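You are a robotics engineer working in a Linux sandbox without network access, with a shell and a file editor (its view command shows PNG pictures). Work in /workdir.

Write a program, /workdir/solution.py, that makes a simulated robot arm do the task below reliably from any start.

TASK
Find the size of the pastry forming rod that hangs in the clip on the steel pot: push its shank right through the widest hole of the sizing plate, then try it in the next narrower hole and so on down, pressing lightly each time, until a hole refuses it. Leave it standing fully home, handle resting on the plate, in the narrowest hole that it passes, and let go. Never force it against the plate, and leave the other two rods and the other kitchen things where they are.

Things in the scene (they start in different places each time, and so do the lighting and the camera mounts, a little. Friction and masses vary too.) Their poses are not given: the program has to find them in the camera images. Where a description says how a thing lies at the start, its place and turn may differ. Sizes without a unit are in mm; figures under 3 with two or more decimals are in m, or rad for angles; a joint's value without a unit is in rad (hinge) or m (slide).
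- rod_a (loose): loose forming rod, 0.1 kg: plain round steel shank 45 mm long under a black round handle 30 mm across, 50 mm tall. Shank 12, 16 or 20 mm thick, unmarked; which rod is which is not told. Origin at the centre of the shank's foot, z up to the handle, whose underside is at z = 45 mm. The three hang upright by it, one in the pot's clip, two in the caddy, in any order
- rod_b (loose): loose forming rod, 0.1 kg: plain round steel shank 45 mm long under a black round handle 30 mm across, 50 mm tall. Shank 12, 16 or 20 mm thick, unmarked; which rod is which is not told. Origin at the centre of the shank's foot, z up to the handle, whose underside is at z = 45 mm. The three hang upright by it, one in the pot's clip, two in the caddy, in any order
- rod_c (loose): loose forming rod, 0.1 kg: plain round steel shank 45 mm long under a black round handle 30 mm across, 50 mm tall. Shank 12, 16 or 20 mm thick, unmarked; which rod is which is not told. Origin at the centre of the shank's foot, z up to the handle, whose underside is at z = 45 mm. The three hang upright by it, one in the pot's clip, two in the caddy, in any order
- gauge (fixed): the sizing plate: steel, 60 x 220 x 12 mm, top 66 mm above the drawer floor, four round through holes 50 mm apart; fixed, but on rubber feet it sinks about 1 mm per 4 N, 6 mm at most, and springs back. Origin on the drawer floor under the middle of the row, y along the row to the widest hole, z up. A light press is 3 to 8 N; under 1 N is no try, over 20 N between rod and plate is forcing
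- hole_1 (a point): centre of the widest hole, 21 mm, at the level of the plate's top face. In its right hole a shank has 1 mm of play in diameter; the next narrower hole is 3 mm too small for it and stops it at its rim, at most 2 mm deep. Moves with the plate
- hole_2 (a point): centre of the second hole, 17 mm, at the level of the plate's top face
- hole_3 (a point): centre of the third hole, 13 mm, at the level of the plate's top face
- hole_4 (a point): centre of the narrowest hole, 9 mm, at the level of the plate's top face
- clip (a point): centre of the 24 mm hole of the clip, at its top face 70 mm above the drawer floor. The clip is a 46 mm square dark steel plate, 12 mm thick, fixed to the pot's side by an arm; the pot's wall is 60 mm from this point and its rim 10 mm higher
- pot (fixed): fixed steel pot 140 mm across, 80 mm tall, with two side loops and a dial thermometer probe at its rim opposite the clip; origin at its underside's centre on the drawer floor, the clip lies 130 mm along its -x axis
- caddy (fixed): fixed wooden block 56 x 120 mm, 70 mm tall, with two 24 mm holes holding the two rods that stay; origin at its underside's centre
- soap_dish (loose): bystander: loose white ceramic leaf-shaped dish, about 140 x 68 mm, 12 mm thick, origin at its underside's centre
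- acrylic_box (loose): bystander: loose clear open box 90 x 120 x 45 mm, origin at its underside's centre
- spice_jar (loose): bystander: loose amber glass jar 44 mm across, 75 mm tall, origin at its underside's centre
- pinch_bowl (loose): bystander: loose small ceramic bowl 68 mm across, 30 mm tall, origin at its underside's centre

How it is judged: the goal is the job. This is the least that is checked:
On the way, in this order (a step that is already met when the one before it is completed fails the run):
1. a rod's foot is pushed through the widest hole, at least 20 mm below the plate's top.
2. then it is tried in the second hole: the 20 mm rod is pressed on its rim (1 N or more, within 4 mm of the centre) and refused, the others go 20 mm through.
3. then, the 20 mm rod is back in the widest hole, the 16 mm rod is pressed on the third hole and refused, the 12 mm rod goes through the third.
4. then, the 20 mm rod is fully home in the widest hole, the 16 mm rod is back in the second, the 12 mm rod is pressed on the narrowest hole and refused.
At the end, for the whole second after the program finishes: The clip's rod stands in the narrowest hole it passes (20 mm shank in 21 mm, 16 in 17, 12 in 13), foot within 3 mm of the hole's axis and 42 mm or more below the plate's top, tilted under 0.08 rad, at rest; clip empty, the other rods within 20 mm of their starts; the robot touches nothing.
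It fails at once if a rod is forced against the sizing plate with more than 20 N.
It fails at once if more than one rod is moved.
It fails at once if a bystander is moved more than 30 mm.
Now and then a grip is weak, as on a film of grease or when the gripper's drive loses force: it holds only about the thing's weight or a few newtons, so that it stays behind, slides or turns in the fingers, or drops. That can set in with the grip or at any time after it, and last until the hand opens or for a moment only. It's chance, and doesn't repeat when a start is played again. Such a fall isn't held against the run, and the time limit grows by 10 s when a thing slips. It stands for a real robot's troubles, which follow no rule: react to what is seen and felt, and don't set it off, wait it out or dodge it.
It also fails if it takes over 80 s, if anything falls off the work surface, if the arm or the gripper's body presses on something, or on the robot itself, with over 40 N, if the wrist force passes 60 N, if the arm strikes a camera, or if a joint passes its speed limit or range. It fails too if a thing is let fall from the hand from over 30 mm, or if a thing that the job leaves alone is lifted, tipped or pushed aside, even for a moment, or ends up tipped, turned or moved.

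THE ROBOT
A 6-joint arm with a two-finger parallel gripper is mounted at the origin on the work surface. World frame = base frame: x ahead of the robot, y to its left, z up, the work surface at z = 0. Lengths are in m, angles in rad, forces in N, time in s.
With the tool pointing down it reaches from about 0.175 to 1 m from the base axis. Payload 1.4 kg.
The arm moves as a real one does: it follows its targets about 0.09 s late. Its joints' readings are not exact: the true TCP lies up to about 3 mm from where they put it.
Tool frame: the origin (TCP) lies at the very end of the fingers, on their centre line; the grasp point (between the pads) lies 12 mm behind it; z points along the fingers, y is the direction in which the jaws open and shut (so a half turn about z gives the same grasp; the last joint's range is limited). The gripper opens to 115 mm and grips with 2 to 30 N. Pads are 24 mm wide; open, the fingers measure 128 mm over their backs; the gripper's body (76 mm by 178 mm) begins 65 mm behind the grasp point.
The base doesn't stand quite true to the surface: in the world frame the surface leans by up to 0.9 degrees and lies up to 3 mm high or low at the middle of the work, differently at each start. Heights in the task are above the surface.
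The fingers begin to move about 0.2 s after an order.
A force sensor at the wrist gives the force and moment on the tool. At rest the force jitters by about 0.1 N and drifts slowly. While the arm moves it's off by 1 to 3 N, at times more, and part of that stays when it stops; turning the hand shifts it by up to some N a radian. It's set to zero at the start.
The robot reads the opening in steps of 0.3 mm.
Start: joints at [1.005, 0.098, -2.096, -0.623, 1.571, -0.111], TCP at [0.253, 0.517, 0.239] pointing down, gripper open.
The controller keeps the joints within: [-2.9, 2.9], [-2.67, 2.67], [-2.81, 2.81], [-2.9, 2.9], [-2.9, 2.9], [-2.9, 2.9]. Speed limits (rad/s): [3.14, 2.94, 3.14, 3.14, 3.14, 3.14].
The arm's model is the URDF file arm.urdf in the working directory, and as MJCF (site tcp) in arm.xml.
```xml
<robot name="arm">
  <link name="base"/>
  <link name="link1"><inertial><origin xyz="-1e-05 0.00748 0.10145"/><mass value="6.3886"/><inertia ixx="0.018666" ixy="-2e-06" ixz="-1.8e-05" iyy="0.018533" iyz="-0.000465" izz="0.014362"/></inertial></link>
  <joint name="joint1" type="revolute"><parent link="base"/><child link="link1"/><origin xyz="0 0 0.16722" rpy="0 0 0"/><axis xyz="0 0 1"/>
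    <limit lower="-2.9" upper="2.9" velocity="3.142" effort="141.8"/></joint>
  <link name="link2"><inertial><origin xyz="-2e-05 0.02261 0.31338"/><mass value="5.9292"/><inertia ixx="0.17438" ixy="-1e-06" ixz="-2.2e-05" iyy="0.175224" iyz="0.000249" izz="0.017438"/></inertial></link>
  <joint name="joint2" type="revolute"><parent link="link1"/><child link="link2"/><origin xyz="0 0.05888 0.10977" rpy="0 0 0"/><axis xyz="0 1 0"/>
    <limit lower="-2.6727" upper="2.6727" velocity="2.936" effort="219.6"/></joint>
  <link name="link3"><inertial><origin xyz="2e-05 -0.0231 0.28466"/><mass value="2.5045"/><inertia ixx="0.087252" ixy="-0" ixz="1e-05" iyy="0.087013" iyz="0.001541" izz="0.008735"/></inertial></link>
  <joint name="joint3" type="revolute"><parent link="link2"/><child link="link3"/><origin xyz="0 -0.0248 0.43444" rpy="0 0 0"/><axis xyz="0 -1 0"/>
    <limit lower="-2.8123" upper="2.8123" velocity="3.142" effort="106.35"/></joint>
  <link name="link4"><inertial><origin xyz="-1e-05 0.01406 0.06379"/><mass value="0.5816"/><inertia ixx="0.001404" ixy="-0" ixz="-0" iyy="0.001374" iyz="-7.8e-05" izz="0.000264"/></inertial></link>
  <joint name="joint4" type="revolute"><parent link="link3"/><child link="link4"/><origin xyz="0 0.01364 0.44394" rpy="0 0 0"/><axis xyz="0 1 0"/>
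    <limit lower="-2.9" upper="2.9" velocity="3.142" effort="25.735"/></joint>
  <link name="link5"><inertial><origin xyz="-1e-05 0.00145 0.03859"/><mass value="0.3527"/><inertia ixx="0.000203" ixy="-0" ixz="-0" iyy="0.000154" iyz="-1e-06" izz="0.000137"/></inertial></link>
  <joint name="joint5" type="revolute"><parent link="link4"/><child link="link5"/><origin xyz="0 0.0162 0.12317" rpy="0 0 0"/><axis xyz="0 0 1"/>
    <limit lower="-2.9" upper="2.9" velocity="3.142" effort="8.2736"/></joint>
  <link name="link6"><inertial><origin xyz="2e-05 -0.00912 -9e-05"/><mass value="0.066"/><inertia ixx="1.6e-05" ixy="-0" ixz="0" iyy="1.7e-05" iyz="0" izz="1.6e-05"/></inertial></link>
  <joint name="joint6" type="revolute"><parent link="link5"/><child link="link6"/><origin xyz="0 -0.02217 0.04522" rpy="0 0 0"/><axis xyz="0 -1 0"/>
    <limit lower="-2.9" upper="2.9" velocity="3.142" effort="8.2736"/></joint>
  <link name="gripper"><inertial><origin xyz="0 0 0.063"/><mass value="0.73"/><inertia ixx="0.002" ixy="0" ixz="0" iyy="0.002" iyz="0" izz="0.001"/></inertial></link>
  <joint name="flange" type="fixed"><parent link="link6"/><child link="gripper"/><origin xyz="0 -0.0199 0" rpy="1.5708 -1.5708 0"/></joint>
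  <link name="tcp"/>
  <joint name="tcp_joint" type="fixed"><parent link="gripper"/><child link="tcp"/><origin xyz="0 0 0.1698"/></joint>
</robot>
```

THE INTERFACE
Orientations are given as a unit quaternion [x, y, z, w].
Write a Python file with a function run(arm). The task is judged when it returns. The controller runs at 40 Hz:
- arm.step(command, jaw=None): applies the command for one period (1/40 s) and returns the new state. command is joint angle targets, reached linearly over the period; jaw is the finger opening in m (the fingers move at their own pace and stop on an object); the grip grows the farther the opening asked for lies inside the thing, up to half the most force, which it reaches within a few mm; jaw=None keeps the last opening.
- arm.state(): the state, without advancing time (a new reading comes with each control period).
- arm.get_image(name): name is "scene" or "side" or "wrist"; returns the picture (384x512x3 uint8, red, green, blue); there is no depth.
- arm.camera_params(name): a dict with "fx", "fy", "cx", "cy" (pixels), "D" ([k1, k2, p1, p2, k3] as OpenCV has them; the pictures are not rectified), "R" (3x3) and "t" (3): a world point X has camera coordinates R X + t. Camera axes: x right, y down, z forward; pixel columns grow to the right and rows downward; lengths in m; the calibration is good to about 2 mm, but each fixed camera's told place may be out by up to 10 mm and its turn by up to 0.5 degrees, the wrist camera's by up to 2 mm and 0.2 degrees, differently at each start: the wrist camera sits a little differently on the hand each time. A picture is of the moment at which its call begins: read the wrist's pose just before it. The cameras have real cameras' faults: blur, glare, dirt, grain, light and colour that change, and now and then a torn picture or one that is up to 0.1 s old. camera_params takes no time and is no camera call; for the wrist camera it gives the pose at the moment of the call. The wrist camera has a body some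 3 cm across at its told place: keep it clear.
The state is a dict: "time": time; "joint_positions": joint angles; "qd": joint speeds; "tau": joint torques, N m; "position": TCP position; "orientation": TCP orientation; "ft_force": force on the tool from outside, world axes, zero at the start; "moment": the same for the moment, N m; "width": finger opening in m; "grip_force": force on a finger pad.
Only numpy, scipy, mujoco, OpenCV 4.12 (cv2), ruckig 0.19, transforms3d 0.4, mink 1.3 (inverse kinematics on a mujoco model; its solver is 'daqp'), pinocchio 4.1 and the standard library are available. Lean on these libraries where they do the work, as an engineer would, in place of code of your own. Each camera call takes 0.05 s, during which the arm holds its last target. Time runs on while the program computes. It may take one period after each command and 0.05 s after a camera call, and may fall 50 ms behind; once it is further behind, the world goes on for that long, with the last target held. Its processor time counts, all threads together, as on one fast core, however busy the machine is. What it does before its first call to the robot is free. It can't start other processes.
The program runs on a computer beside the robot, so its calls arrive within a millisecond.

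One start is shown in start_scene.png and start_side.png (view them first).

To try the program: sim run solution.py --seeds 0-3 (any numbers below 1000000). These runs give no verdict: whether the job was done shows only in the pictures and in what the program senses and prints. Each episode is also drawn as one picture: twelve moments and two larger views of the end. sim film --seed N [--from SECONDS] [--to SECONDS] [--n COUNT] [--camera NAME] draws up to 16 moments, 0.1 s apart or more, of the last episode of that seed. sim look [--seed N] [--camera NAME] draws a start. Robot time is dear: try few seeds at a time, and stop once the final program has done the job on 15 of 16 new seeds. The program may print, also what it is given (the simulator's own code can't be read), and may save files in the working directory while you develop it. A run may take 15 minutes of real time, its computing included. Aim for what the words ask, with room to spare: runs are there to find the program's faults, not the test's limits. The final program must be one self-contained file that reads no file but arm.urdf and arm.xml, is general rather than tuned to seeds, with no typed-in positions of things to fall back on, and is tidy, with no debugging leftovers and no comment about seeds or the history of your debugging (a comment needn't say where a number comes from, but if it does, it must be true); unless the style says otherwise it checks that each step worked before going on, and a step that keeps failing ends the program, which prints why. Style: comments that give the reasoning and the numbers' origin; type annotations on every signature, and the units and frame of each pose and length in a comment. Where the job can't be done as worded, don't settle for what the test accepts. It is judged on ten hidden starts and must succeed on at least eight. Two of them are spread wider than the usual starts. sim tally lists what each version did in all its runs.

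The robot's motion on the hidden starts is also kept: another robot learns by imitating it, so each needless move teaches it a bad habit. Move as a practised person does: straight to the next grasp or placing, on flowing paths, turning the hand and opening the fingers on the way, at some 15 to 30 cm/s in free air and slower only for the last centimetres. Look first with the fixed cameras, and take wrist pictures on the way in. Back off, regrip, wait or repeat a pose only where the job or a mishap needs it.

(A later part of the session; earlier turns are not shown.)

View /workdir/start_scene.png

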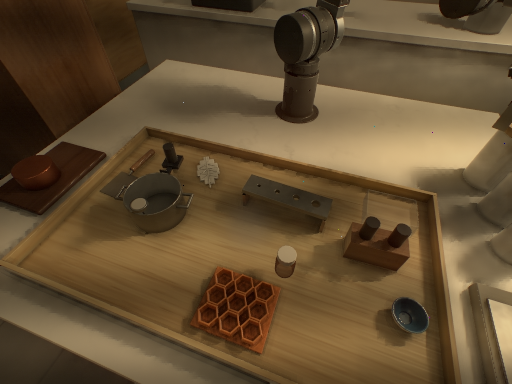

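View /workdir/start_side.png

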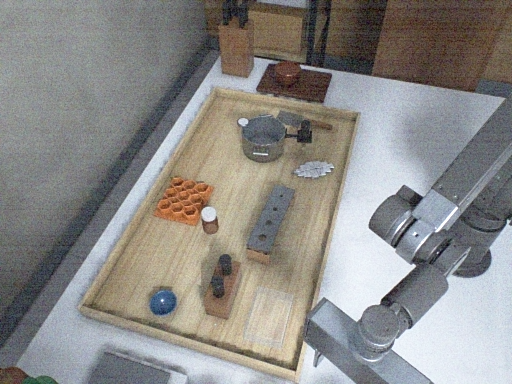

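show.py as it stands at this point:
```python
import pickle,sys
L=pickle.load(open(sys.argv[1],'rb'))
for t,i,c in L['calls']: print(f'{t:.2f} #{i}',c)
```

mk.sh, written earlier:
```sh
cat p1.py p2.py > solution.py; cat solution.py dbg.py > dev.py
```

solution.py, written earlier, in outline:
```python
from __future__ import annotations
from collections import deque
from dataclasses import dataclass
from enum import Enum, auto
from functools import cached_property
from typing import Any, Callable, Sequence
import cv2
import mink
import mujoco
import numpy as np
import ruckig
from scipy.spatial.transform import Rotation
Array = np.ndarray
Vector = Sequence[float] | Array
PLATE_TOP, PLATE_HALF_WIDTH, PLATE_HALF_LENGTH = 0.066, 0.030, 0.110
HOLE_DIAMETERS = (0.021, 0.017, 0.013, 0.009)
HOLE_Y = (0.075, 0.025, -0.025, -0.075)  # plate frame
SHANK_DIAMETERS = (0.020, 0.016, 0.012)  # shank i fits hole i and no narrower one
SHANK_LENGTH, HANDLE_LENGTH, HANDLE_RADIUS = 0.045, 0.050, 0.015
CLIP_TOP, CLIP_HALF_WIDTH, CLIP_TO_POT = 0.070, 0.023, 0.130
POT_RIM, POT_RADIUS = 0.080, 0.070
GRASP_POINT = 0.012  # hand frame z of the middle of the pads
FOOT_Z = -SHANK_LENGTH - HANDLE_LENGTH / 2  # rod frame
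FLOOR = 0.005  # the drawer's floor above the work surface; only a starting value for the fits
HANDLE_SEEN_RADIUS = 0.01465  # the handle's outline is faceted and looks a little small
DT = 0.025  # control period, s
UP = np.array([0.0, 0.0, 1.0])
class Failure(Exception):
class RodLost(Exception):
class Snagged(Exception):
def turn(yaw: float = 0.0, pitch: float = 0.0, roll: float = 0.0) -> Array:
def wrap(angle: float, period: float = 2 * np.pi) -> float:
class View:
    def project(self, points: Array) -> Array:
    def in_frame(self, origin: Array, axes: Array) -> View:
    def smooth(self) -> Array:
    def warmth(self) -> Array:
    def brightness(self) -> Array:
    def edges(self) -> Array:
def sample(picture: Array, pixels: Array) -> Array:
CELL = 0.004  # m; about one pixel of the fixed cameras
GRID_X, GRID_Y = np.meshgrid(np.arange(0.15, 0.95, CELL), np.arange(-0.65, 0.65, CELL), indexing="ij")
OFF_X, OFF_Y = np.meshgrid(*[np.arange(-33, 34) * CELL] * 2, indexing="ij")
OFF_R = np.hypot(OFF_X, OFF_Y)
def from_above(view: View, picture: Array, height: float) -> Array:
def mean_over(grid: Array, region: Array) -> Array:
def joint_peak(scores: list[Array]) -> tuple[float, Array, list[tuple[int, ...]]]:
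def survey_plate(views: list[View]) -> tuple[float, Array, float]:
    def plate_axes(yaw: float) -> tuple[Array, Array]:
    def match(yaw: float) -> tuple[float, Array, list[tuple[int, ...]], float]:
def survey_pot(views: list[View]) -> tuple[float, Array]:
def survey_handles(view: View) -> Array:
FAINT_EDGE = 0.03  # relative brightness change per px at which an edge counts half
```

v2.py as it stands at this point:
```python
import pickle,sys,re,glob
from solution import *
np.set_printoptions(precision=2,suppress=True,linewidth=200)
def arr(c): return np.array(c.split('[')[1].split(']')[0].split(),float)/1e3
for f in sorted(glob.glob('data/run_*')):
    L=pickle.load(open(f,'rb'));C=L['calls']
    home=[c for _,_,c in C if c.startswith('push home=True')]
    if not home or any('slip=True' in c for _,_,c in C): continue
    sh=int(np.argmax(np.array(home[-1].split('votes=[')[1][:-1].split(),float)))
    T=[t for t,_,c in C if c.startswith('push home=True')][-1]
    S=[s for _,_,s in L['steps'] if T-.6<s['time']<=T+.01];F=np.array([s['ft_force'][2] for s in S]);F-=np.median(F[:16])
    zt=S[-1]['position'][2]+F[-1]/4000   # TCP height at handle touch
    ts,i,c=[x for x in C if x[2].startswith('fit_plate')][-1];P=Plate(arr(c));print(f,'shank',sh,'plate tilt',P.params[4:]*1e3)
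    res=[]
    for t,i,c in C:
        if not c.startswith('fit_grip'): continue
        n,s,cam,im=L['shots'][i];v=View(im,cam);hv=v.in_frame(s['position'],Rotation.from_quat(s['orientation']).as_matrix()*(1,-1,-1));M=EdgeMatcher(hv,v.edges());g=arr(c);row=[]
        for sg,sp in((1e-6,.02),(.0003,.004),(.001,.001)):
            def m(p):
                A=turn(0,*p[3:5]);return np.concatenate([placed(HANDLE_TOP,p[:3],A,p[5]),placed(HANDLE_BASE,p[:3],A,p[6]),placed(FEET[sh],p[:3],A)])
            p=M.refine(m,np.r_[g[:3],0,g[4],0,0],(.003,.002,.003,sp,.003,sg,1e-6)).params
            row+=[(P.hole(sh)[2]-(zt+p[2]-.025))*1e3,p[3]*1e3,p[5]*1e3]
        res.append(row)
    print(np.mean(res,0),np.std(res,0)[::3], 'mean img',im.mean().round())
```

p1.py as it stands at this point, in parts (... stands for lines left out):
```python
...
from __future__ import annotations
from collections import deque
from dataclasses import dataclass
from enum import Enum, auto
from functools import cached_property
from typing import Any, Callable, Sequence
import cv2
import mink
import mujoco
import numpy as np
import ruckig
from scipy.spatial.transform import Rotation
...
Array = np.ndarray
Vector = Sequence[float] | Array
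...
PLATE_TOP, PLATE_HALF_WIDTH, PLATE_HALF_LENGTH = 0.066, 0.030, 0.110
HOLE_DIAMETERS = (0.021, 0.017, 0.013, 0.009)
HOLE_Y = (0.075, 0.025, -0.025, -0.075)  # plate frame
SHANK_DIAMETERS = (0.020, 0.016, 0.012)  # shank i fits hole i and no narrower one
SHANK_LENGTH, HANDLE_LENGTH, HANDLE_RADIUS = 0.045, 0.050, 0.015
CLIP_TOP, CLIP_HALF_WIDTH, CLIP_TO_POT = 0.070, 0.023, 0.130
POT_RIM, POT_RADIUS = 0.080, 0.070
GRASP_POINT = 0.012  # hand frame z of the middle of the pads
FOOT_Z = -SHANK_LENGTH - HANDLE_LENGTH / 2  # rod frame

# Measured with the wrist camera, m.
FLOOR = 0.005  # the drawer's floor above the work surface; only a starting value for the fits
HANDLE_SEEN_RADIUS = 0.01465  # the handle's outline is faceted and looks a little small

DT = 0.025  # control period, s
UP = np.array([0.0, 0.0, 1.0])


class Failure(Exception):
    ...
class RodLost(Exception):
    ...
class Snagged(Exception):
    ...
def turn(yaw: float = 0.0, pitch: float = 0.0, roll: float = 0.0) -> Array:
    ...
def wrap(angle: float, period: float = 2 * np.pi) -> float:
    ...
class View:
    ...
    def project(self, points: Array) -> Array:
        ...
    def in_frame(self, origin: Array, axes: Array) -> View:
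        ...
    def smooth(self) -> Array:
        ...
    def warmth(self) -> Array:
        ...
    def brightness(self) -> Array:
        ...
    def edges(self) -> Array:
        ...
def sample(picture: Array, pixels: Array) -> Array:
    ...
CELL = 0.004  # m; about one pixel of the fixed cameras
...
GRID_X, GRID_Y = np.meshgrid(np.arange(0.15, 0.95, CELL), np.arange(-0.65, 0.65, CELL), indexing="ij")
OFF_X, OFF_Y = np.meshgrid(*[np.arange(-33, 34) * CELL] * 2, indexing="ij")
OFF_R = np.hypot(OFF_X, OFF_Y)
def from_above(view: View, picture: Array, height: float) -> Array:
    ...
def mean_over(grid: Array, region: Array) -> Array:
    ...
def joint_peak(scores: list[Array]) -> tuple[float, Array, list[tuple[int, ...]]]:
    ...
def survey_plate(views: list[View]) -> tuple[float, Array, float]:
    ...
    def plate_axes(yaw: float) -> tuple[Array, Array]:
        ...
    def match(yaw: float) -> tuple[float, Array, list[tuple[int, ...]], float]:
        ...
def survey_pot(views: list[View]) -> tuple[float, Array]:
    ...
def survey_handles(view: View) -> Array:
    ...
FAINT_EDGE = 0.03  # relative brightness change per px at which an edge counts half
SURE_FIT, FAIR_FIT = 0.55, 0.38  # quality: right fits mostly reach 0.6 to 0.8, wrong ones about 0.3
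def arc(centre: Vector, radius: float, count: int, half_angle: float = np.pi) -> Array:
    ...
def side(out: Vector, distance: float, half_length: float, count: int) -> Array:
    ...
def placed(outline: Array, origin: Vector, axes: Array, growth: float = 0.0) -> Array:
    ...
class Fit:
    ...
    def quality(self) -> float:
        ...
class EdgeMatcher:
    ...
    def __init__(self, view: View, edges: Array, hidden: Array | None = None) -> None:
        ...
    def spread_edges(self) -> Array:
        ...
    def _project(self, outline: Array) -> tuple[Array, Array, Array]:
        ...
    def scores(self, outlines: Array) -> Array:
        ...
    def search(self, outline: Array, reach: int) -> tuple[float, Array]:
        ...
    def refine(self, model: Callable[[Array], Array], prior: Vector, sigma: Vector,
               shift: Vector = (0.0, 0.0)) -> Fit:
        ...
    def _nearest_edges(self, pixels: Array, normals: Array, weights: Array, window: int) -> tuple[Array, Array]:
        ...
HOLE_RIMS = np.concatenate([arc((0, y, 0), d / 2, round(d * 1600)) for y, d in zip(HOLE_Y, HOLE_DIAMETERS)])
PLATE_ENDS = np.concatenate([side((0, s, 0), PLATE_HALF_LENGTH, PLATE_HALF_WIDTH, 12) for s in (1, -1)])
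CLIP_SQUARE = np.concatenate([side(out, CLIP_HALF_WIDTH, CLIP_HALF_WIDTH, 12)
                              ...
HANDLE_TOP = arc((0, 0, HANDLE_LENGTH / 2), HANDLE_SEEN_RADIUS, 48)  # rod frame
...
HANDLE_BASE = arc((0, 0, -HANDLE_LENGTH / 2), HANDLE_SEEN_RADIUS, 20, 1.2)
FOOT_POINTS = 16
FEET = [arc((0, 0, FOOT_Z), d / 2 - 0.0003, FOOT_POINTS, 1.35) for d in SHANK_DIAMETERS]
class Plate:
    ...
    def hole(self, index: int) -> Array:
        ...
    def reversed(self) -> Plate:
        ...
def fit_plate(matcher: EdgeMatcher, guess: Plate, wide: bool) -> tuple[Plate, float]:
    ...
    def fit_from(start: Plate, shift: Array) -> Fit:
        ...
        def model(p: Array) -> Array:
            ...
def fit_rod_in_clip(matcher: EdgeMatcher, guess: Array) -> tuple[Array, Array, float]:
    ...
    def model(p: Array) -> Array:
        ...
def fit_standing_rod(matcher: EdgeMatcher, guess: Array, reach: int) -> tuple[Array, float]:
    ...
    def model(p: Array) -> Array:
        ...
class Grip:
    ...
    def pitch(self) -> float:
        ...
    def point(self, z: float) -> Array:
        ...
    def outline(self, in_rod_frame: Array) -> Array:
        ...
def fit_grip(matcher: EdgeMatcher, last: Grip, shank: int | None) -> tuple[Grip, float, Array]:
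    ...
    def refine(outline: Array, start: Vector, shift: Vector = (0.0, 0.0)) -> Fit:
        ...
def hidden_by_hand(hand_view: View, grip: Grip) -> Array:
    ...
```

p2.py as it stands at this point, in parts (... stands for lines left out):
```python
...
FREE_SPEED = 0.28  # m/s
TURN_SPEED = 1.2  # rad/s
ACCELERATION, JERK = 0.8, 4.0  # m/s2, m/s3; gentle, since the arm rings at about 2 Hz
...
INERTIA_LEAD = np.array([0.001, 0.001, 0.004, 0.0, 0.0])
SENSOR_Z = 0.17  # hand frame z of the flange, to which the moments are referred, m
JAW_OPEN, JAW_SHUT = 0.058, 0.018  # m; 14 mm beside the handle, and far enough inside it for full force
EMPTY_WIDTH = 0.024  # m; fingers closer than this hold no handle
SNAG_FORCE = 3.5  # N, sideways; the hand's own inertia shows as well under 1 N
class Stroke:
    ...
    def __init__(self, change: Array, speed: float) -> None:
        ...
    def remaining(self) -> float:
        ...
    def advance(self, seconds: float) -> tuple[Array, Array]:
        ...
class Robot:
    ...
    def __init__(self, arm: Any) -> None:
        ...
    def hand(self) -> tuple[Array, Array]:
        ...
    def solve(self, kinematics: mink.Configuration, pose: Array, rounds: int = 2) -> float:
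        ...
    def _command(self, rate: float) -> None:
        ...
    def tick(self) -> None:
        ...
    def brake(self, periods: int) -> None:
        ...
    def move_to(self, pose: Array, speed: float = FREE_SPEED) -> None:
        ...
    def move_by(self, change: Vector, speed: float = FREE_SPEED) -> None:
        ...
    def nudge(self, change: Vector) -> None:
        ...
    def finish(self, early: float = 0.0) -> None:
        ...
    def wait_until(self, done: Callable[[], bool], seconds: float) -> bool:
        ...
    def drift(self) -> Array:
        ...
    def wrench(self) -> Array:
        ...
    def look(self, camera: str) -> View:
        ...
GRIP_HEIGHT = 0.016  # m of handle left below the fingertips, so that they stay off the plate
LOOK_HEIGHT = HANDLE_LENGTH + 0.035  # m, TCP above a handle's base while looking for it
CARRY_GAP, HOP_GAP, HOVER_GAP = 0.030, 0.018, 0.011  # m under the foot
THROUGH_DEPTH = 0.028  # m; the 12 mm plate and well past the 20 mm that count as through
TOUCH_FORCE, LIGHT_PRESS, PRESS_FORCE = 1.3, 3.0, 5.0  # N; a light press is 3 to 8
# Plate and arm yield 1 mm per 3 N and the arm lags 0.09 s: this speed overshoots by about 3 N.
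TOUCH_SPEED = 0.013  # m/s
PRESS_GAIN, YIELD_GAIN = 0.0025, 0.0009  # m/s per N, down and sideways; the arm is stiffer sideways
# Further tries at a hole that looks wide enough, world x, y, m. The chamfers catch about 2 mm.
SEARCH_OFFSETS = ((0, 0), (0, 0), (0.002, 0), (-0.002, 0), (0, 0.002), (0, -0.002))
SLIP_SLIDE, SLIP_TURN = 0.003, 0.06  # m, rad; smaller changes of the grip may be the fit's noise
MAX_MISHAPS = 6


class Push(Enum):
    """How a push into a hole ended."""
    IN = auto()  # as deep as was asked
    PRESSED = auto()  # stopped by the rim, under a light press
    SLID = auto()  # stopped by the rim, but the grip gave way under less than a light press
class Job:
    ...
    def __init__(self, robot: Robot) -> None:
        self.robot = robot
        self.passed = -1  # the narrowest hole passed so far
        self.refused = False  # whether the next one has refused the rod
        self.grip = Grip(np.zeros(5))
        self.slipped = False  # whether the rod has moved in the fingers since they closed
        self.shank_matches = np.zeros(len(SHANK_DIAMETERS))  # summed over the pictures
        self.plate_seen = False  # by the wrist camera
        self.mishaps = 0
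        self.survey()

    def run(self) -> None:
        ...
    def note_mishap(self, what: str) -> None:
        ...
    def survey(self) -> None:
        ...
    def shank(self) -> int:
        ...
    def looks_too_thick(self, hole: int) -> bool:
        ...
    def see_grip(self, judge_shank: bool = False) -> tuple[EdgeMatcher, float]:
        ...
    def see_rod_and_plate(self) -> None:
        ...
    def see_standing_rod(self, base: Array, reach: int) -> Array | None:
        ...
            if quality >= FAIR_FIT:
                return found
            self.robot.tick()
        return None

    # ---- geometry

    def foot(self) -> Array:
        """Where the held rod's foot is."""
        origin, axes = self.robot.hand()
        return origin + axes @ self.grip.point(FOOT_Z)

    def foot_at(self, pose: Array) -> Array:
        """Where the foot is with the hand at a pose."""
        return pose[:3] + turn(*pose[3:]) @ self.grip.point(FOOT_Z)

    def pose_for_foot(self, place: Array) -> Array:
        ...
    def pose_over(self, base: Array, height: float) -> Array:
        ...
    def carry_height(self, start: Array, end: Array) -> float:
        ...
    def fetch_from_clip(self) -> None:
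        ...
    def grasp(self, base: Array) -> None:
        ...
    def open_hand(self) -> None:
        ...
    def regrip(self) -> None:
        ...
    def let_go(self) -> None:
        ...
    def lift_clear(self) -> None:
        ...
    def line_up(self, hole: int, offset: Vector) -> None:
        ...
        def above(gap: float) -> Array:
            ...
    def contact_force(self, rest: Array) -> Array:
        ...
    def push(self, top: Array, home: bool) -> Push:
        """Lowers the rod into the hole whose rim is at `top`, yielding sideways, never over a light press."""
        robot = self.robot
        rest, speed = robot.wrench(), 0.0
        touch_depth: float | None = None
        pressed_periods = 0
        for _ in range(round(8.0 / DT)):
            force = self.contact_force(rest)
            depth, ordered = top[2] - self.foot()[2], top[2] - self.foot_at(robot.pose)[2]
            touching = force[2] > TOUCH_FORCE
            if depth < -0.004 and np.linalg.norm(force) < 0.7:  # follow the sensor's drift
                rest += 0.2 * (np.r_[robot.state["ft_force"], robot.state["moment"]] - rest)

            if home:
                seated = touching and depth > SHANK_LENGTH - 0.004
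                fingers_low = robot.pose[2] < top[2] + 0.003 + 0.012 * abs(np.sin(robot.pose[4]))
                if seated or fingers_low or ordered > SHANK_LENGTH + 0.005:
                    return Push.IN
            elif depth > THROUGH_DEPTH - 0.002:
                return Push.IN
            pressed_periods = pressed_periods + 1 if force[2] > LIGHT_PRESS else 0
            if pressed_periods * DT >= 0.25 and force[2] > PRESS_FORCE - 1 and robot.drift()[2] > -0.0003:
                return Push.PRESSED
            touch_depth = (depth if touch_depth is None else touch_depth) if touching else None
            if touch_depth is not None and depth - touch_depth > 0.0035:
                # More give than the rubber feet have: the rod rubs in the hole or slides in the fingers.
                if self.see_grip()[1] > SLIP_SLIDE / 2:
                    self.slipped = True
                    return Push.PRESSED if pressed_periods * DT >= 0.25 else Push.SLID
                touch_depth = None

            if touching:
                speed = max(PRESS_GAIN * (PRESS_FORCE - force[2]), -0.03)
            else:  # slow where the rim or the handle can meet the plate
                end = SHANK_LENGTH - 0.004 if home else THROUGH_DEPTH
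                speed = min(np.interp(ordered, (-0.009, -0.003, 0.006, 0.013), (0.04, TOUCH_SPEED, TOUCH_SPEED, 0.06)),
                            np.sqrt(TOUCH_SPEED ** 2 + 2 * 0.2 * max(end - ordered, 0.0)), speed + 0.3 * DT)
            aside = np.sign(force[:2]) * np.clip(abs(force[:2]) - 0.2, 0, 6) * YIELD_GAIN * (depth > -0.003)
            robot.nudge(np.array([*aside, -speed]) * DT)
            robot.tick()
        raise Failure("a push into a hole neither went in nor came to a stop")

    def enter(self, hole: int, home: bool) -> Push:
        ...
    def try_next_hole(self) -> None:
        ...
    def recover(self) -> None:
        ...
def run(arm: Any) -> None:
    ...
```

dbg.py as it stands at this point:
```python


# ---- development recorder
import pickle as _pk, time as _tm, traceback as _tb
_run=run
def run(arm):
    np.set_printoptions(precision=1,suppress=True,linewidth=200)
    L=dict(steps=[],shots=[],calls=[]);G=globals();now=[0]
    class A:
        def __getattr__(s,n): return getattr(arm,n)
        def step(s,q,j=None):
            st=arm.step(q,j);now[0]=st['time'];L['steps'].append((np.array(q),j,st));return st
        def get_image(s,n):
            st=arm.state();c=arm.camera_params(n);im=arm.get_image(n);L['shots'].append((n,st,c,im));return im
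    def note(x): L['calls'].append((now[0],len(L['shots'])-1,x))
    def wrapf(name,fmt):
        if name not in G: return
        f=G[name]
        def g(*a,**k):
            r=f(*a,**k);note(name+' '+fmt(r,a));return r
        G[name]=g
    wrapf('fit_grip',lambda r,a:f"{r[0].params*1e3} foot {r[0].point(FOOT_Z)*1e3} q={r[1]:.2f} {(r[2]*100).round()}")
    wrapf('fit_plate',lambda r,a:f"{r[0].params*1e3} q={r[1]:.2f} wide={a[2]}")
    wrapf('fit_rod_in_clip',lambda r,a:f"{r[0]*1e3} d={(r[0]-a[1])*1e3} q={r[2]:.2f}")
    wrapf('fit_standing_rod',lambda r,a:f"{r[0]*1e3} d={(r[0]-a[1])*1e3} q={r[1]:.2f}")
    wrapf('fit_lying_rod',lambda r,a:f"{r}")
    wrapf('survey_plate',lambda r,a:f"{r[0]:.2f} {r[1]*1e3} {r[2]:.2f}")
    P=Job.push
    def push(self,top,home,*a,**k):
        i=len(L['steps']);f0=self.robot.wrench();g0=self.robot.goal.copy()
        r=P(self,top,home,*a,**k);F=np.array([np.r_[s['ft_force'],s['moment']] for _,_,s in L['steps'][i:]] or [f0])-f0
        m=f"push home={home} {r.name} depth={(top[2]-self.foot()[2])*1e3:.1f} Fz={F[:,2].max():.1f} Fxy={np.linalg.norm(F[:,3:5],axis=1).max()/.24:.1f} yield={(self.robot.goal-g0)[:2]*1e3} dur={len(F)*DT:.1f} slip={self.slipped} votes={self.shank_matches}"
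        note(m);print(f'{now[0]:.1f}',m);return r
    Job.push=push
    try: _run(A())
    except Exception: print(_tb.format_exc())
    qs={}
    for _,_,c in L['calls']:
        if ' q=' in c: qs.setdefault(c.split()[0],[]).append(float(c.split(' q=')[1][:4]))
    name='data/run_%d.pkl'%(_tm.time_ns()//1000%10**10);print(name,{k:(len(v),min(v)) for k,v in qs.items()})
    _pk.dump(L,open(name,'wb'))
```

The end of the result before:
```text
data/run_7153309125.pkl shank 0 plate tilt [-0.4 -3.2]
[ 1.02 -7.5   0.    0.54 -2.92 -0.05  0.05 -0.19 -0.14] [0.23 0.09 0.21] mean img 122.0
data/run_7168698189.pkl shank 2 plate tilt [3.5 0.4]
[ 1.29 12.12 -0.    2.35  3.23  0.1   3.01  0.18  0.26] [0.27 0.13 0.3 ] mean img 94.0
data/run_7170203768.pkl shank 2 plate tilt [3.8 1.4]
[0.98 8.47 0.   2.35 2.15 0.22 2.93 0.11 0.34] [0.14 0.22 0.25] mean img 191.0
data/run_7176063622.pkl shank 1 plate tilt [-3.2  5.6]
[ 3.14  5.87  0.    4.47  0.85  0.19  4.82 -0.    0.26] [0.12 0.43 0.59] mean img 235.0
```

```bash
cd /workdir; cat > v3.py <<'E'
import pickle,sys,re,glob
from solution import *
np.set_printoptions(precision=2,suppress=True,linewidth=200)
def arr(c): return np.array(c.split('[')[1].split(']')[0].split(),float)/1e3
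for f in sorted(glob.glob('data/run_*')):
    L=pickle.load(open(f,'rb'));C=L['calls'];res=[]
    for t,i,c in C:
        if c.startswith('fit_grip'): g=Grip(arr(c))
        if not c.startswith('fit_plate'): continue
        n,s,cam,im=L['shots'][i];v=View(im,cam);hv=v.in_frame(s['position'],Rotation.from_quat(s['orientation']).as_matrix()*(1,-1,-1));M=EdgeMatcher(v,v.edges(),hidden_by_hand(hv,g));P=arr(c)
        b=np.concatenate([PLATE_ENDS,side((-1,0,0),.03,.11,40)])
        m=lambda p:np.concatenate([placed(HOLE_RIMS,p[:3],turn(*p[3:6]),p[6]),placed(b,p[:3],turn(*p[3:6]),p[7])])
        p=M.refine(m,np.r_[P,0,0],(.003,.003,.002,.01,.006,.006,.0003,.0003)).params
        res.append((p-np.r_[P,0,0])*1e3)
    print(f,np.mean(res,0),np.std(res,0))
E
python3 v3.py
```

```text
data/run_7153309125.pkl [ 0.01  0.01 -0.11  0.32 -0.42 -0.52  0.05  0.05] [0.04 0.03 0.05 0.1  0.69 0.35 0.05 0.02]
data/run_7168698189.pkl [-0.02  0.   -0.01  0.04  0.48  0.   -0.05  0.02] [0.03 0.02 0.02 0.33 0.79 0.17 0.04 0.02]
data/run_7170203768.pkl [-0.02 -0.   -0.03  0.1   0.44  0.05  0.11  0.03] [0.02 0.02 0.05 0.3  0.51 0.72 0.05 0.02]
data/run_7176063622.pkl [-0.03 -0.   -0.2  -0.15 -0.41 -0.19 -0.19  0.14] [0.04 0.05 0.24 0.42 0.38 1.22 0.06 0.15]
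```

```bash
cd /workdir; python3 - <<'E'
s=open('p1.py').read()
s=s.replace("HANDLE_SEEN_RADIUS = 0.01465","HANDLE_SEEN_RADIUS = 0.0145")
open('p1.py','w').write(s)
s=open('p2.py').read()
s=s.replace("self.grip.point(FOOT_Z)","self.foot_in_hand()")
s=s.replace('''    def foot(self) -> Array:''','''    def foot_in_hand(self) -> Array:
        """The held rod's foot in the hand frame."""
        return self.grip.point(FOOT_Z) + self.range_error * SIGHT_LINE

    def foot(self) -> Array:''')
s=s.replace('''        self.slipped = False  #''','''        self.range_error = 0.0  # how much higher the foot is than it looks, as found by touch
        self.in_socket = True
        self.slipped = False  #''')
s=s.replace('''MAX_MISHAPS = 6''','''# From the foot to the wrist camera, per unit of height, hand frame. Glare shrinks the handle's
# outline, which misplaces the rod along this line by up to 3 mm.
SIGHT_LINE = np.array([0.34, 0.0, 1.0])
MAX_MISHAPS = 6''')
s=s.replace('''            touch_depth = (depth if''','''            if touching and not met_rim and abs(depth) < 0.005:
                met_rim = True
                self.correct_range(depth)
                continue
            touch_depth = (depth if''')
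s=s.replace('''        pressed_periods = 0
''','''        pressed_periods, met_rim = 0, False
''')
s=s.replace('''    def push(self''','''    def correct_range(self, touch_depth: float) -> None:
        """Corrects the aim by the apparent depth (m) at which the foot first met the rim."""
        error = touch_depth - 0.0008  # the feet and the chamfer give that much before a touch is felt
        if abs(error) > 0.0007:
            error = float(np.clip(self.range_error + error, -0.003, 0.004)) - self.range_error
            self.range_error += error
            self.robot.move_by(turn(self.yaw)[:, 0] * -error * SIGHT_LINE[0])

    def push(self''')
open('p2.py','w').write(s)
s=open('dbg.py').read()
s=s.replace("slip={self.slipped}","re={self.range_error*1e3:.1f} slip={self.slipped}")
open('dbg.py','w').write(s)
E
sh mk.sh; sim run dev.py --seeds 0,4-10 | grep -v drawn
```

```text
seed 0: ran (22.31 s, 0.33 s of it while the program computed)
  peaks (forces smoothed over 0.04 s; joint_speed as a share of its limit): {'wrist_N': 5.84, 'joint_speed': 0.22}
  printed:
    10.2 push home=False IN depth=27.1 Fz=0.5 Fxy=0.1 yield=[0. 0.] dur=1.6 re=0.0 slip=False votes=[1.1 2.3 0.7]
    13.4 push home=False IN depth=26.8 Fz=0.7 Fxy=1.1 yield=[-0.1  0. ] dur=1.6 re=0.0 slip=False votes=[1.6 3.1 0.7]
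    16.2 push home=False PRESSED depth=2.0 Fz=6.0 Fxy=0.8 yield=[-0.6  0.2] dur=1.1 re=1.5 slip=False votes=[1.6 3.1 0.7]
    19.8 push home=True IN depth=45.9 Fz=2.1 Fxy=0.7 yield=[-0.  0.] dur=2.3 re=1.5 slip=False votes=[1.6 3.1 0.7]
    The shank is 16 mm; the rod stands in the 17 mm hole.
    data/run_7374494426.pkl {'fit_rod_in_clip': (1, 0.69), 'fit_standing_rod': (2, 0.81), 'fit_grip': (9, 0.63), 'fit_plate': (5, 0.57)}
seed 4: ran (25.05 s, 0.45 s of it while the program computed)
  peaks (forces smoothed over 0.04 s; joint_speed as a share of its limit): {'wrist_N': 5.4, 'joint_speed': 0.23}
  printed:
    10.3 push home=False IN depth=27.1 Fz=1.0 Fxy=0.1 yield=[0. 0.] dur=1.6 re=0.0 slip=False votes=[0.4 0.8 2.4]
    13.3 push home=False IN depth=26.3 Fz=1.0 Fxy=0.1 yield=[0. 0.] dur=1.6 re=0.0 slip=False votes=[0.7 1.  3.2]
    16.4 push home=False IN depth=27.1 Fz=0.5 Fxy=0.6 yield=[-0.  0.] dur=1.6 re=0.0 slip=False votes=[0.7 1.  3.2]
    18.9 push home=False PRESSED depth=1.8 Fz=6.1 Fxy=0.9 yield=[-0.5  0.1] dur=1.1 re=1.1 slip=False votes=[0.7 1.  3.2]
    22.5 push home=True IN depth=45.3 Fz=2.4 Fxy=1.0 yield=[-0.1  0. ] dur=2.2 re=1.1 slip=False votes=[0.7 1.  3.2]
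    The shank is 12 mm; the rod stands in the 13 mm hole.
    data/run_7384752027.pkl {'fit_rod_in_clip': (1, 0.66), 'fit_standing_rod': (2, 0.84), 'fit_grip': (11, 0.76), 'fit_plate': (6, 0.8)}
seed 5: ran (22.71 s, 0.41 s of it while the program computed)
  peaks (forces smoothed over 0.04 s; joint_speed as a share of its limit): {'wrist_N': 6.22, 'joint_speed': 0.21}
  printed:
    10.6 push home=False IN depth=26.3 Fz=0.8 Fxy=0.1 yield=[0. 0.] dur=1.6 re=0.0 slip=False votes=[0.3 2.6 1.1]
    13.9 push home=False IN depth=26.5 Fz=4.1 Fxy=1.1 yield=[-0.8  0.1] dur=1.8 re=2.3 slip=False votes=[0.7 3.4 1.7]
    16.5 push home=False PRESSED depth=2.4 Fz=6.2 Fxy=1.2 yield=[-0.2 -0. ] dur=1.0 re=2.3 slip=False votes=[0.7 3.4 1.7]
    20.2 push home=True IN depth=45.4 Fz=2.3 Fxy=0.8 yield=[-0.  0.] dur=2.3 re=2.3 slip=False votes=[0.7 3.4 1.7]
    The shank is 16 mm; the rod stands in the 17 mm hole.
    data/run_7376679050.pkl {'fit_rod_in_clip': (1, 0.67), 'fit_standing_rod': (2, 0.77), 'fit_grip': (9, 0.63), 'fit_plate': (5, 0.77)}
seed 6: ran (18.72 s, 0.39 s of it while the program computed)
  peaks (forces smoothed over 0.04 s; joint_speed as a share of its limit): {'wrist_N': 6.77, 'joint_speed': 0.21}
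  printed:
    10.0 push home=False IN depth=26.0 Fz=1.0 Fxy=0.6 yield=[-0. -0.] dur=1.6 re=0.0 slip=False votes=[2.2 0.8 0.4]
    12.6 push home=False PRESSED depth=2.1 Fz=6.6 Fxy=1.2 yield=[ 0.1 -0. ] dur=1.0 re=-1.0 slip=False votes=[2.7 0.8 0.5]
    16.2 push home=True IN depth=45.2 Fz=1.8 Fxy=2.0 yield=[-0.4 -0. ] dur=2.2 re=-1.0 slip=False votes=[3.3 0.8 0.7]
    The shank is 20 mm; the rod stands in the 21 mm hole.
    data/run_7366367312.pkl {'fit_rod_in_clip': (1, 0.59), 'fit_standing_rod': (2, 0.71), 'fit_grip': (7, 0.74), 'fit_plate': (4, 0.77)}
seed 7: ran (18.8 s, 0.4 s of it while the program computed)
  peaks (forces smoothed over 0.04 s; joint_speed as a share of its limit): {'wrist_N': 3.35, 'joint_speed': 0.23}
  printed:
    10.1 push home=False IN depth=26.5 Fz=0.9 Fxy=0.1 yield=[0. 0.] dur=1.6 re=0.0 slip=False votes=[2.4 0.6 0.3]
    12.7 push home=False PRESSED depth=1.9 Fz=4.7 Fxy=0.6 yield=[-0.  -0.1] dur=1.0 re=0.0 slip=False votes=[3.2 0.6 0.5]
    16.2 push home=True IN depth=45.0 Fz=1.7 Fxy=0.1 yield=[0. 0.] dur=2.2 re=0.0 slip=False votes=[4.  0.6 0.5]
    The shank is 20 mm; the rod stands in the 21 mm hole.
    data/run_7417996237.pkl {'fit_rod_in_clip': (1, 0.72), 'fit_standing_rod': (2, 0.83), 'fit_grip': (7, 0.66), 'fit_plate': (4, 0.74)}
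seed 8: ran (19.4 s, 0.33 s of it while the program computed)
  peaks (forces smoothed over 0.04 s; joint_speed as a share of its limit): {'wrist_N': 5.91, 'joint_speed': 0.23}
  printed:
    10.6 push home=False IN depth=26.1 Fz=0.8 Fxy=0.1 yield=[0. 0.] dur=1.6 re=0.0 slip=False votes=[2.5 0.6 0.4]
    13.2 push home=False PRESSED depth=1.3 Fz=6.6 Fxy=1.0 yield=[-0.1  0. ] dur=1.0 re=0.0 slip=False votes=[3.4 0.6 0.4]
    16.9 push home=True IN depth=44.2 Fz=2.2 Fxy=0.5 yield=[-0.  0.] dur=2.2 re=0.0 slip=False votes=[4.3 0.6 0.4]
    The shank is 20 mm; the rod stands in the 21 mm hole.
    data/run_7422956594.pkl {'fit_rod_in_clip': (1, 0.64), 'fit_standing_rod': (2, 0.82), 'fit_grip': (7, 0.62), 'fit_plate': (4, 0.78)}
seed 9: ran (23.22 s, 0.45 s of it while the program computed)
  peaks (forces smoothed over 0.04 s; joint_speed as a share of its limit): {'wrist_N': 6.71, 'joint_speed': 0.22}
  printed:
    11.1 push home=False IN depth=26.9 Fz=1.3 Fxy=0.1 yield=[0. 0.] dur=1.6 re=0.0 slip=False votes=[0.2 2.  1.2]
    14.4 push home=False IN depth=27.0 Fz=4.9 Fxy=1.0 yield=[-0.6 -0.1] dur=1.9 re=1.5 slip=False votes=[0.6 2.7 1.8]
    16.9 push home=False PRESSED depth=1.8 Fz=5.3 Fxy=0.9 yield=[-0.1  0. ] dur=1.0 re=1.5 slip=False votes=[0.6 2.7 1.8]
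    20.7 push home=True IN depth=45.5 Fz=2.8 Fxy=1.9 yield=[-0.3 -0. ] dur=2.3 re=1.5 slip=False votes=[0.6 2.7 1.8]
    The shank is 16 mm; the rod stands in the 17 mm hole.
    data/run_7433974996.pkl {'fit_rod_in_clip': (1, 0.4), 'fit_standing_rod': (2, 0.76), 'fit_grip': (9, 0.56), 'fit_plate': (5, 0.75)}
seed 10: ran (23.32 s, 0.52 s of it while the program computed)
  peaks (forces smoothed over 0.04 s; joint_speed as a share of its limit): {'wrist_N': 7.25, 'joint_speed': 0.22}
  printed:
    11.1 push home=False IN depth=26.3 Fz=0.7 Fxy=0.1 yield=[0. 0.] dur=1.6 re=0.0 slip=False votes=[0.7 2.3 0.6]
    14.3 push home=False IN depth=26.2 Fz=1.0 Fxy=0.7 yield=[-0.1  0. ] dur=1.6 re=0.0 slip=False votes=[1.3 3.1 0.6]
    17.1 push home=False PRESSED depth=1.9 Fz=6.6 Fxy=0.7 yield=[-0.5  0.2] dur=1.1 re=1.4 slip=False votes=[1.3 3.1 0.6]
    20.8 push home=True IN depth=44.8 Fz=2.6 Fxy=1.5 yield=[-0.1  0. ] dur=2.3 re=1.4 slip=False votes=[1.3 3.1 0.6]
    The shank is 16 mm; the rod stands in the 17 mm hole.
    data/run_7441952127.pkl {'fit_rod_in_clip': (1, 0.43), 'fit_standing_rod': (2, 0.86), 'fit_grip': (9, 0.65), 'fit_plate': (5, 0.76)}
8 run
```

```bash
cd /workdir; python3 v2.py | paste - - | cut -c1-170; for f in 7433974996 7441952127 7376679050; do python3 show.py data/run_$f.pkl | head -4; done; python3 - <<'E'
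import pickle,cv2,numpy as np
rows=[]
for f in (7433974996,7441952127,7376679050,7366367312):
    L=pickle.load(open(f'data/run_{f}.pkl','rb'))
    g=lambda x:(255*(x/ x.max())**0.7).astype('u1')
    rows.append(np.vstack([g(L['shots'][2][3]),g(cv2.resize(L['shots'][6][3][150:384,122:378],None,fx=2,fy=2,interpolation=cv2.INTER_CUBIC))]))
cv2.imwrite('pics/a.png',np.hstack(rows)[...,::-1])
E
```

View /workdir/pics/a.png

```text
data/run_7153309125.pkl shank 0 plate tilt [-0.4 -3.2]	[ 0.09 -4.27  0.    0.01 -2.48  0.01 -0.38 -0.18 -0.06] [0.23 0.1  0.12] mean img 122.0
data/run_7168698189.pkl shank 2 plate tilt [3.5 0.4]	[ 0.31 14.86 -0.    1.66  2.94  0.15  2.37  0.15  0.34] [0.25 0.12 0.28] mean img 94.0
data/run_7170203768.pkl shank 2 plate tilt [3.8 1.4]	[-0.02 11.52  0.    1.8   2.98  0.29  2.54  0.15  0.44] [0.13 0.22 0.23] mean img 191.0
data/run_7176063622.pkl shank 1 plate tilt [-3.2  5.6]	[2.16 9.24 0.   4.16 1.45 0.29 4.7  0.01 0.39] [0.11 0.34 0.48] mean img 235.0
data/run_7366367312.pkl shank 0 plate tilt [ 3.9 -9.6]	[-1.25 23.3   0.    1.4   4.37  0.41  2.35  0.2   0.58] [0.11 0.23 0.34] mean img 167.0
data/run_7374494426.pkl shank 1 plate tilt [-1.6  5.1]	[ 1.99 10.79  0.    3.96  2.43  0.29  4.65  0.1   0.41] [0.1  0.19 0.29] mean img 229.0
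data/run_7376679050.pkl shank 1 plate tilt [0.6 1.3]	[ 2.31 -0.88 -0.    1.91  0.46 -0.08  1.92  0.06 -0.09] [0.12 0.11 0.2 ] mean img 82.0
data/run_7384752027.pkl shank 2 plate tilt [  4.7 -10.2]	[ 0.91 14.59  0.    2.91  4.52  0.3   3.8   0.26  0.46] [0.17 0.19 0.2 ] mean img 169.0
data/run_7417996237.pkl shank 0 plate tilt [3.8 1.9]	[ 0.33 -1.04  0.    0.48 -0.99  0.03  0.35 -0.08  0.02] [0.33 0.95 1.34] mean img 142.0
data/run_7422956594.pkl shank 0 plate tilt [-4.9 -6.1]	[-0.99 14.97  0.    1.23  4.43  0.32  2.28  0.25  0.5 ] [0.2  0.16 0.19] mean img 160.0
data/run_7433974996.pkl shank 1 plate tilt [  4.  -11.6]	[ 1.29  8.93 -0.    2.18  2.48  0.08  2.68  0.15  0.18] [0.2  0.26 0.4 ] mean img 158.0
data/run_7441952127.pkl shank 1 plate tilt [ 4.9 -7.1]	[ 0.81 15.65  0.    2.98  4.57  0.32  4.    0.24  0.52] [0.12 0.16 0.31] mean img 178.0
0.00 #1 survey_plate 1.21 [588. -44.] 0.21
4.28 #2 fit_rod_in_clip [ 531.7 -378.    76.4] d=[ -0.3 -26.    1.4] q=0.40
5.58 #3 fit_standing_rod [ 533.1 -379.1   77.3] d=[ 1.4 -1.1  1. ] q=0.76
6.75 #4 fit_grip [-2.6 -1.6  5.4  9.  -1.2] foot [ -3.3  -1.7 -64.6] q=0.64 [12. 81. 60.]
0.00 #1 survey_plate 1.07 [488. -32.] -0.31
4.34 #2 fit_rod_in_clip [ 558.6 -364.5   74.2] d=[  0.6 -24.5  -0.8] q=0.43
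5.67 #3 fit_standing_rod [ 559.1 -365.9   73.3] d=[ 0.5 -1.4 -0.9] q=0.86
6.84 #4 fit_grip [-1.7  0.4  6.9 19.7 -0.4] foot [ -3.1   0.4 -63.1] q=0.70 [12. 86. 54.]
0.00 #1 survey_plate 0.87 [504. 124.] -0.16
3.83 #2 fit_rod_in_clip [ 545.1 -234.9   70.1] d=[ -2.9 -12.9  -4.9] q=0.67
5.06 #3 fit_standing_rod [ 544.9 -234.5   69.7] d=[-0.2  0.4 -0.4] q=0.77
6.23 #4 fit_grip [-1.8 -1.2  6.4  3.5  1. ] foot [ -2.   -1.1 -63.6] q=0.65 [13. 92. 64.]
```

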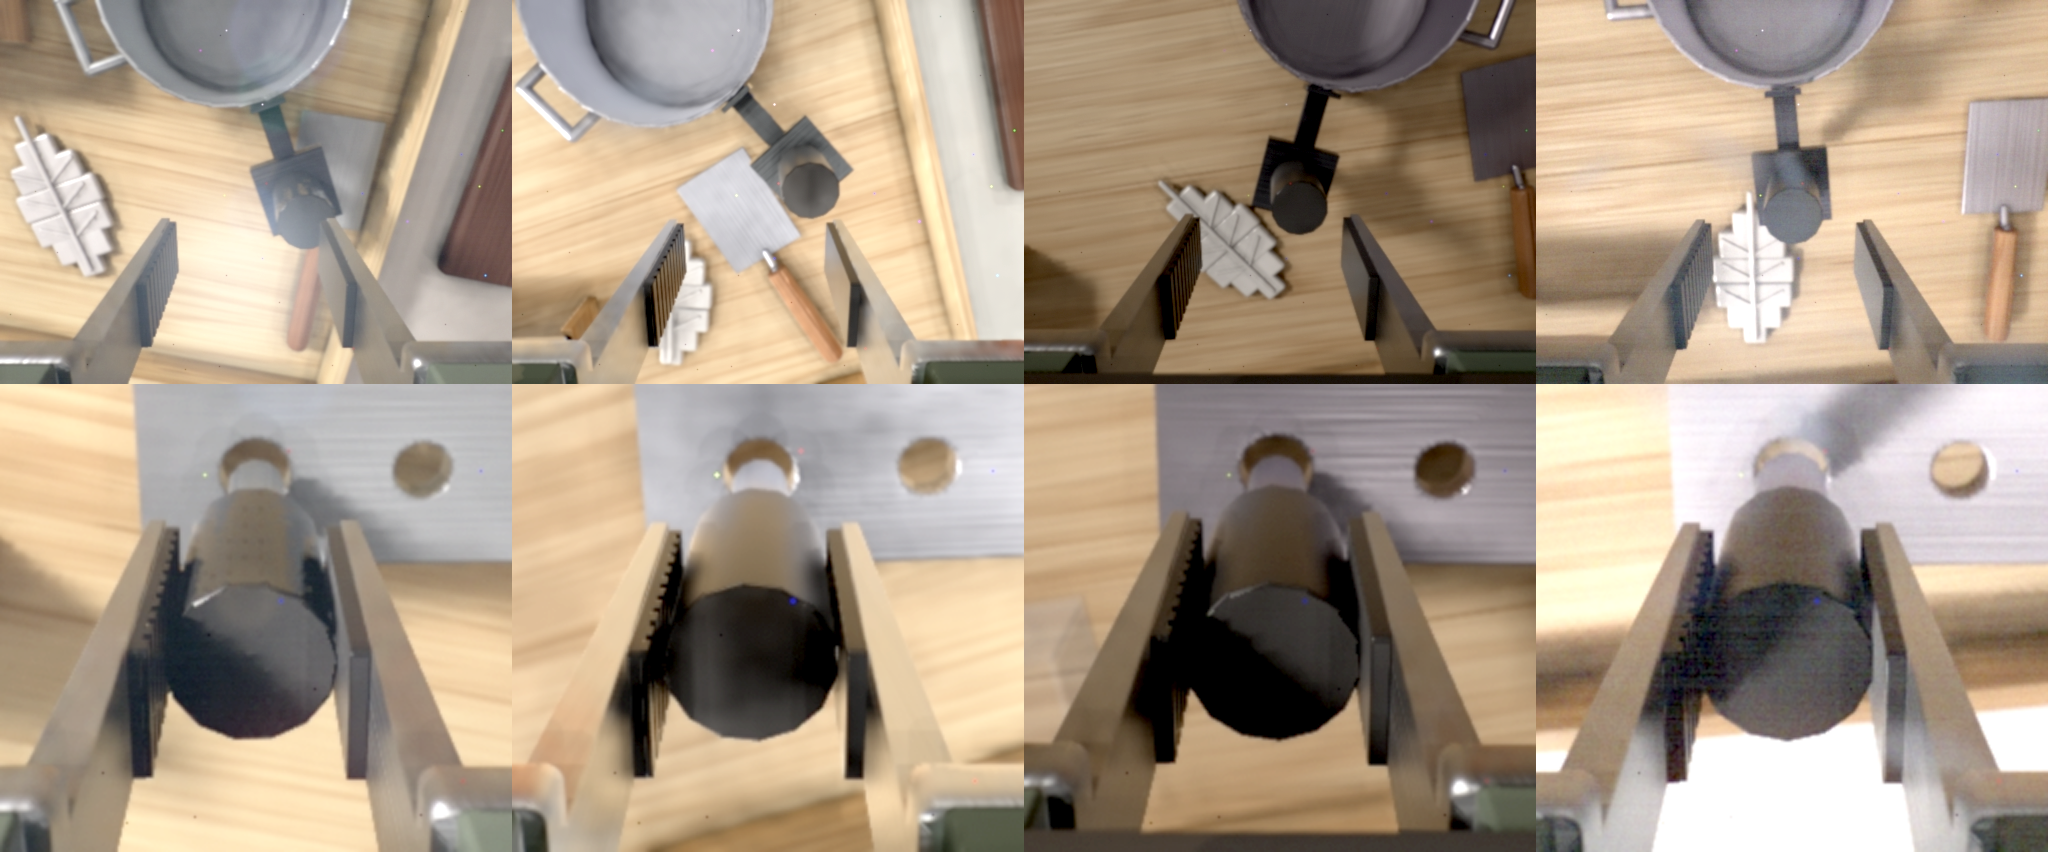

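```bash
cd /workdir; cat > v2.py <<'E'
import pickle,sys,re,glob
from solution import *
np.set_printoptions(precision=2,suppress=True,linewidth=200)
def arr(c): return np.array(c.split('[')[1].split(']')[0].split(),float)/1e3
out=[]
for f in sorted(glob.glob('data/run_*')):
    L=pickle.load(open(f,'rb'));C=L['calls']
    home=[c for _,_,c in C if c.startswith('push home=True')]
    if not home or any('slip=True' in c for _,_,c in C): continue
    sh=int(np.argmax(np.array(home[-1].split('votes=[')[1][:-1].split(),float)))
    T=[t for t,_,c in C if c.startswith('push home=True')][-1]
    S=[s for _,_,s in L['steps'] if T-.6<s['time']<=T+.01];F=np.array([s['ft_force'][2] for s in S]);F-=np.median(F[:16])
    zt=S[-1]['position'][2]+F[-1]/4000
    ts,i,c=[x for x in C if x[2].startswith('fit_plate')][-1];P=Plate(arr(c))
    res=[]
    for t,i,c in C:
        if not c.startswith('fit_grip'): continue
        n,s,cam,im=L['shots'][i];v=View(im,cam);hv=v.in_frame(s['position'],Rotation.from_quat(s['orientation']).as_matrix()*(1,-1,-1));M=EdgeMatcher(hv,v.edges());g=arr(c);row=[]
        back=HANDLE_TOP[HANDLE_TOP[:,2,0]<-.2]
        for o in (HANDLE_TOP,np.concatenate([HANDLE_TOP,HANDLE_BASE]),np.concatenate([HANDLE_TOP,HANDLE_BASE,FEET[sh]]),np.concatenate([back,HANDLE_BASE,FEET[sh]])):
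            p=M.refine(lambda p:Grip(p).outline(o),np.r_[g[:3],0.008,g[4]],(.003,.002,.003,.02,.003)).params
            row+=[(P.hole(sh)[2]-(zt+p[2]-.025))*1e3,p[3]*1e3]
        res.append(row)
    out.append((sh,f,np.mean(res,0)))
for o in sorted(out,key=lambda o:o[0]): print(*o)
E
python3 v2.py; cat > v3.py <<'E'
import pickle,sys,re,glob
from solution import *
np.set_printoptions(precision=0,suppress=True,linewidth=200)
def arr(c): return np.array(c.split('[')[1].split(']')[0].split(),float)/1e3
def sc(view,mode):
    b=view.brightness()
    lay=lambda h:from_above(view,b,CLIP_TOP+h)
    if mode==0: return survey_handles(view)
    col=[mean_over(lay(h),OFF_R<.013) for h in(.005,.025,.048)]
    if mode==1: return survey_handles(view)+.7*(mean_over(lay(.085),OFF_R<.013)-np.median(b))
    if mode==2: 
        top=lay(.05);return mean_over(top,(OFF_R>.017)&(OFF_R<.025))*1.5-np.max(col,0)-.5*mean_over(top,OFF_R<.015)
E=[]
for f in sorted(glob.glob('data/run_*')):
    L=pickle.load(open(f,'rb'));C=L['calls'];r=arr([c for _,_,c in C if c.startswith('fit_standing')][0]);P=arr([c for _,_,c in C if c.startswith('fit_plate')][0])
    vs=[View(s[3],s[2]) for s in L['shots'][:2]];row=[]
    for m in range(3):
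        near=np.hypot(GRID_X-r[0],GRID_Y-r[1])<.06;_,xy,cells=joint_peak([np.where(near,sc(v,m),-9).astype('f4') for v in vs])
        row+=[(np.array([GRID_X[c],GRID_Y[c]])-r[:2])*1e3 for c in cells]+[(xy-r[:2])*1e3]
    print(r*1e3,*row,'plate',(arr(C[0][2])-P[:2])*1e3);E.append(row)
print(np.mean(E,0).ravel(),np.std(E,0).ravel())
E
python3 v3.py
```

```text
0 data/run_7153309125.pkl [ 0.3   4.26  0.1   1.28  0.06 -3.99  0.82 -9.42]
0 data/run_7366367312.pkl [-1.74 12.86 -1.28 22.81 -1.28 23.65 -0.19  9.48]
0 data/run_7417996237.pkl [ 0.28  1.28  0.33  2.64  0.31 -0.87  0.86 -4.44]
0 data/run_7422956594.pkl [-1.07 16.51 -1.   18.22 -1.02 15.22 -0.47 10.74]
1 data/run_7176063622.pkl [ 1.91  8.6   2.4  19.19  2.14  9.45  3.99 -1.74]
1 data/run_7374494426.pkl [ 1.62  7.7   2.09 17.13  1.96 11.07  3.12  3.74]
1 data/run_7376679050.pkl [1.75 7.79 1.55 4.38 2.02 1.65 1.59 4.91]
1 data/run_7433974996.pkl [ 1.14 -0.63  1.36  3.56  1.23  9.39  0.64 14.24]
1 data/run_7441952127.pkl [ 0.46 13.83  0.75 18.27  0.79 15.96  1.34 11.56]
2 data/run_7168698189.pkl [ 0.17  5.88  0.58  8.5   0.09 17.96 -0.3  21.16]
2 data/run_7170203768.pkl [-0.29 12.54 -0.11 15.76 -0.05 11.87  0.72  6.18]
2 data/run_7384752027.pkl [ 0.64 12.53  0.87 17.3   0.89 14.81  1.4  10.95]
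[ 565. -167.   72.] [9. 9.] [1. 1.] [5. 5.] [9. 9.] [1. 1.] [5. 5.] [9. 9.] [1. 1.] [5. 5.] plate [3. 5.]
[ 552. -268.   75.] [10.  6.] [-2.  6.] [4. 6.] [10.  6.] [-2.  6.] [4. 6.] [10.  6.] [-2.  6.] [4. 6.] plate [4. 3.]
[ 497. -253.   71.] [13. 19.] [13. 23.] [13. 21.] [13. 19.] [13. 23.] [13. 21.] [13. 19.] [17. 23.] [15. 21.] plate [10. 18.]
[ 518. -226.   74.] [-4. -3.] [-0. 17.] [-2.  7.] [-0.  1.] [-0. 17.] [-0.  9.] [-4. -3.] [-0. 17.] [-2.  7.] plate [-8.  5.]
[ 553. -242.   78.] [5. 0.] [1. 4.] [3. 2.] [9. 4.] [1. 4.] [5. 4.] [5. 4.] [1. 4.] [3. 4.] plate [2. 6.]
[ 519. -227.   75.] [-5. -3.] [-1. 17.] [-3.  7.] [-1.  1.] [-1. 17.] [-1.  9.] [-5. -3.] [-1. 17.] [-3.  7.] plate [-8.  4.]
[ 545. -234.   70.] [9. 5.] [-3. 21.] [ 3. 13.] [9. 5.] [ 1. 13.] [5. 9.] [9. 5.] [-3. 17.] [ 3. 11.] plate [-1.  3.]
[ 471. -235.   78.] [-9. -7.] [-1. 13.] [-5.  3.] [-13.  -7.] [-1. 13.] [-7.  3.] [-13.  -7.] [3. 9.] [-5.  1.] plate [-7.  5.]
[ 446. -188.   74.] [-4.  6.] [ 4. 10.] [-0.  8.] [-4.  6.] [ 4. 10.] [-0.  8.] [-4.  6.] [ 4. 10.] [-0.  8.] plate [-2.  6.]
[ 510. -316.   76.] [20. 10.] [ -4. -18.] [ 8. -4.] [ 8. -2.] [-4. -6.] [ 2. -4.] [8. 2.] [ -4. -18.] [ 2. -8.] plate [ 2. -1.]
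[ 533. -379.   77.] [-3.  9.] [ 1. 45.] [-1. 27.] [-3.  9.] [ 1. 45.] [-1. 27.] [-3.  9.] [ 1. 37.] [-1. 23.] plate [-2. 18.]
[ 559. -366.   73.] [ 3. 12.] [-5. 40.] [-1. 26.] [ 3. 12.] [-5. 40.] [-1. 26.] [ 3. 12.] [-5. 40.] [-1. 26.] plate [ 0. 18.]
[ 4.  5.  0. 15.  2. 10.  3.  5.  1. 15.  2. 10.  2.  5.  1. 13.  2.  9.] [ 8.  7.  4. 16.  5.  9.  7.  7.  4. 14.  5.  9.  8.  7.  5. 15.  5.  9.]
```

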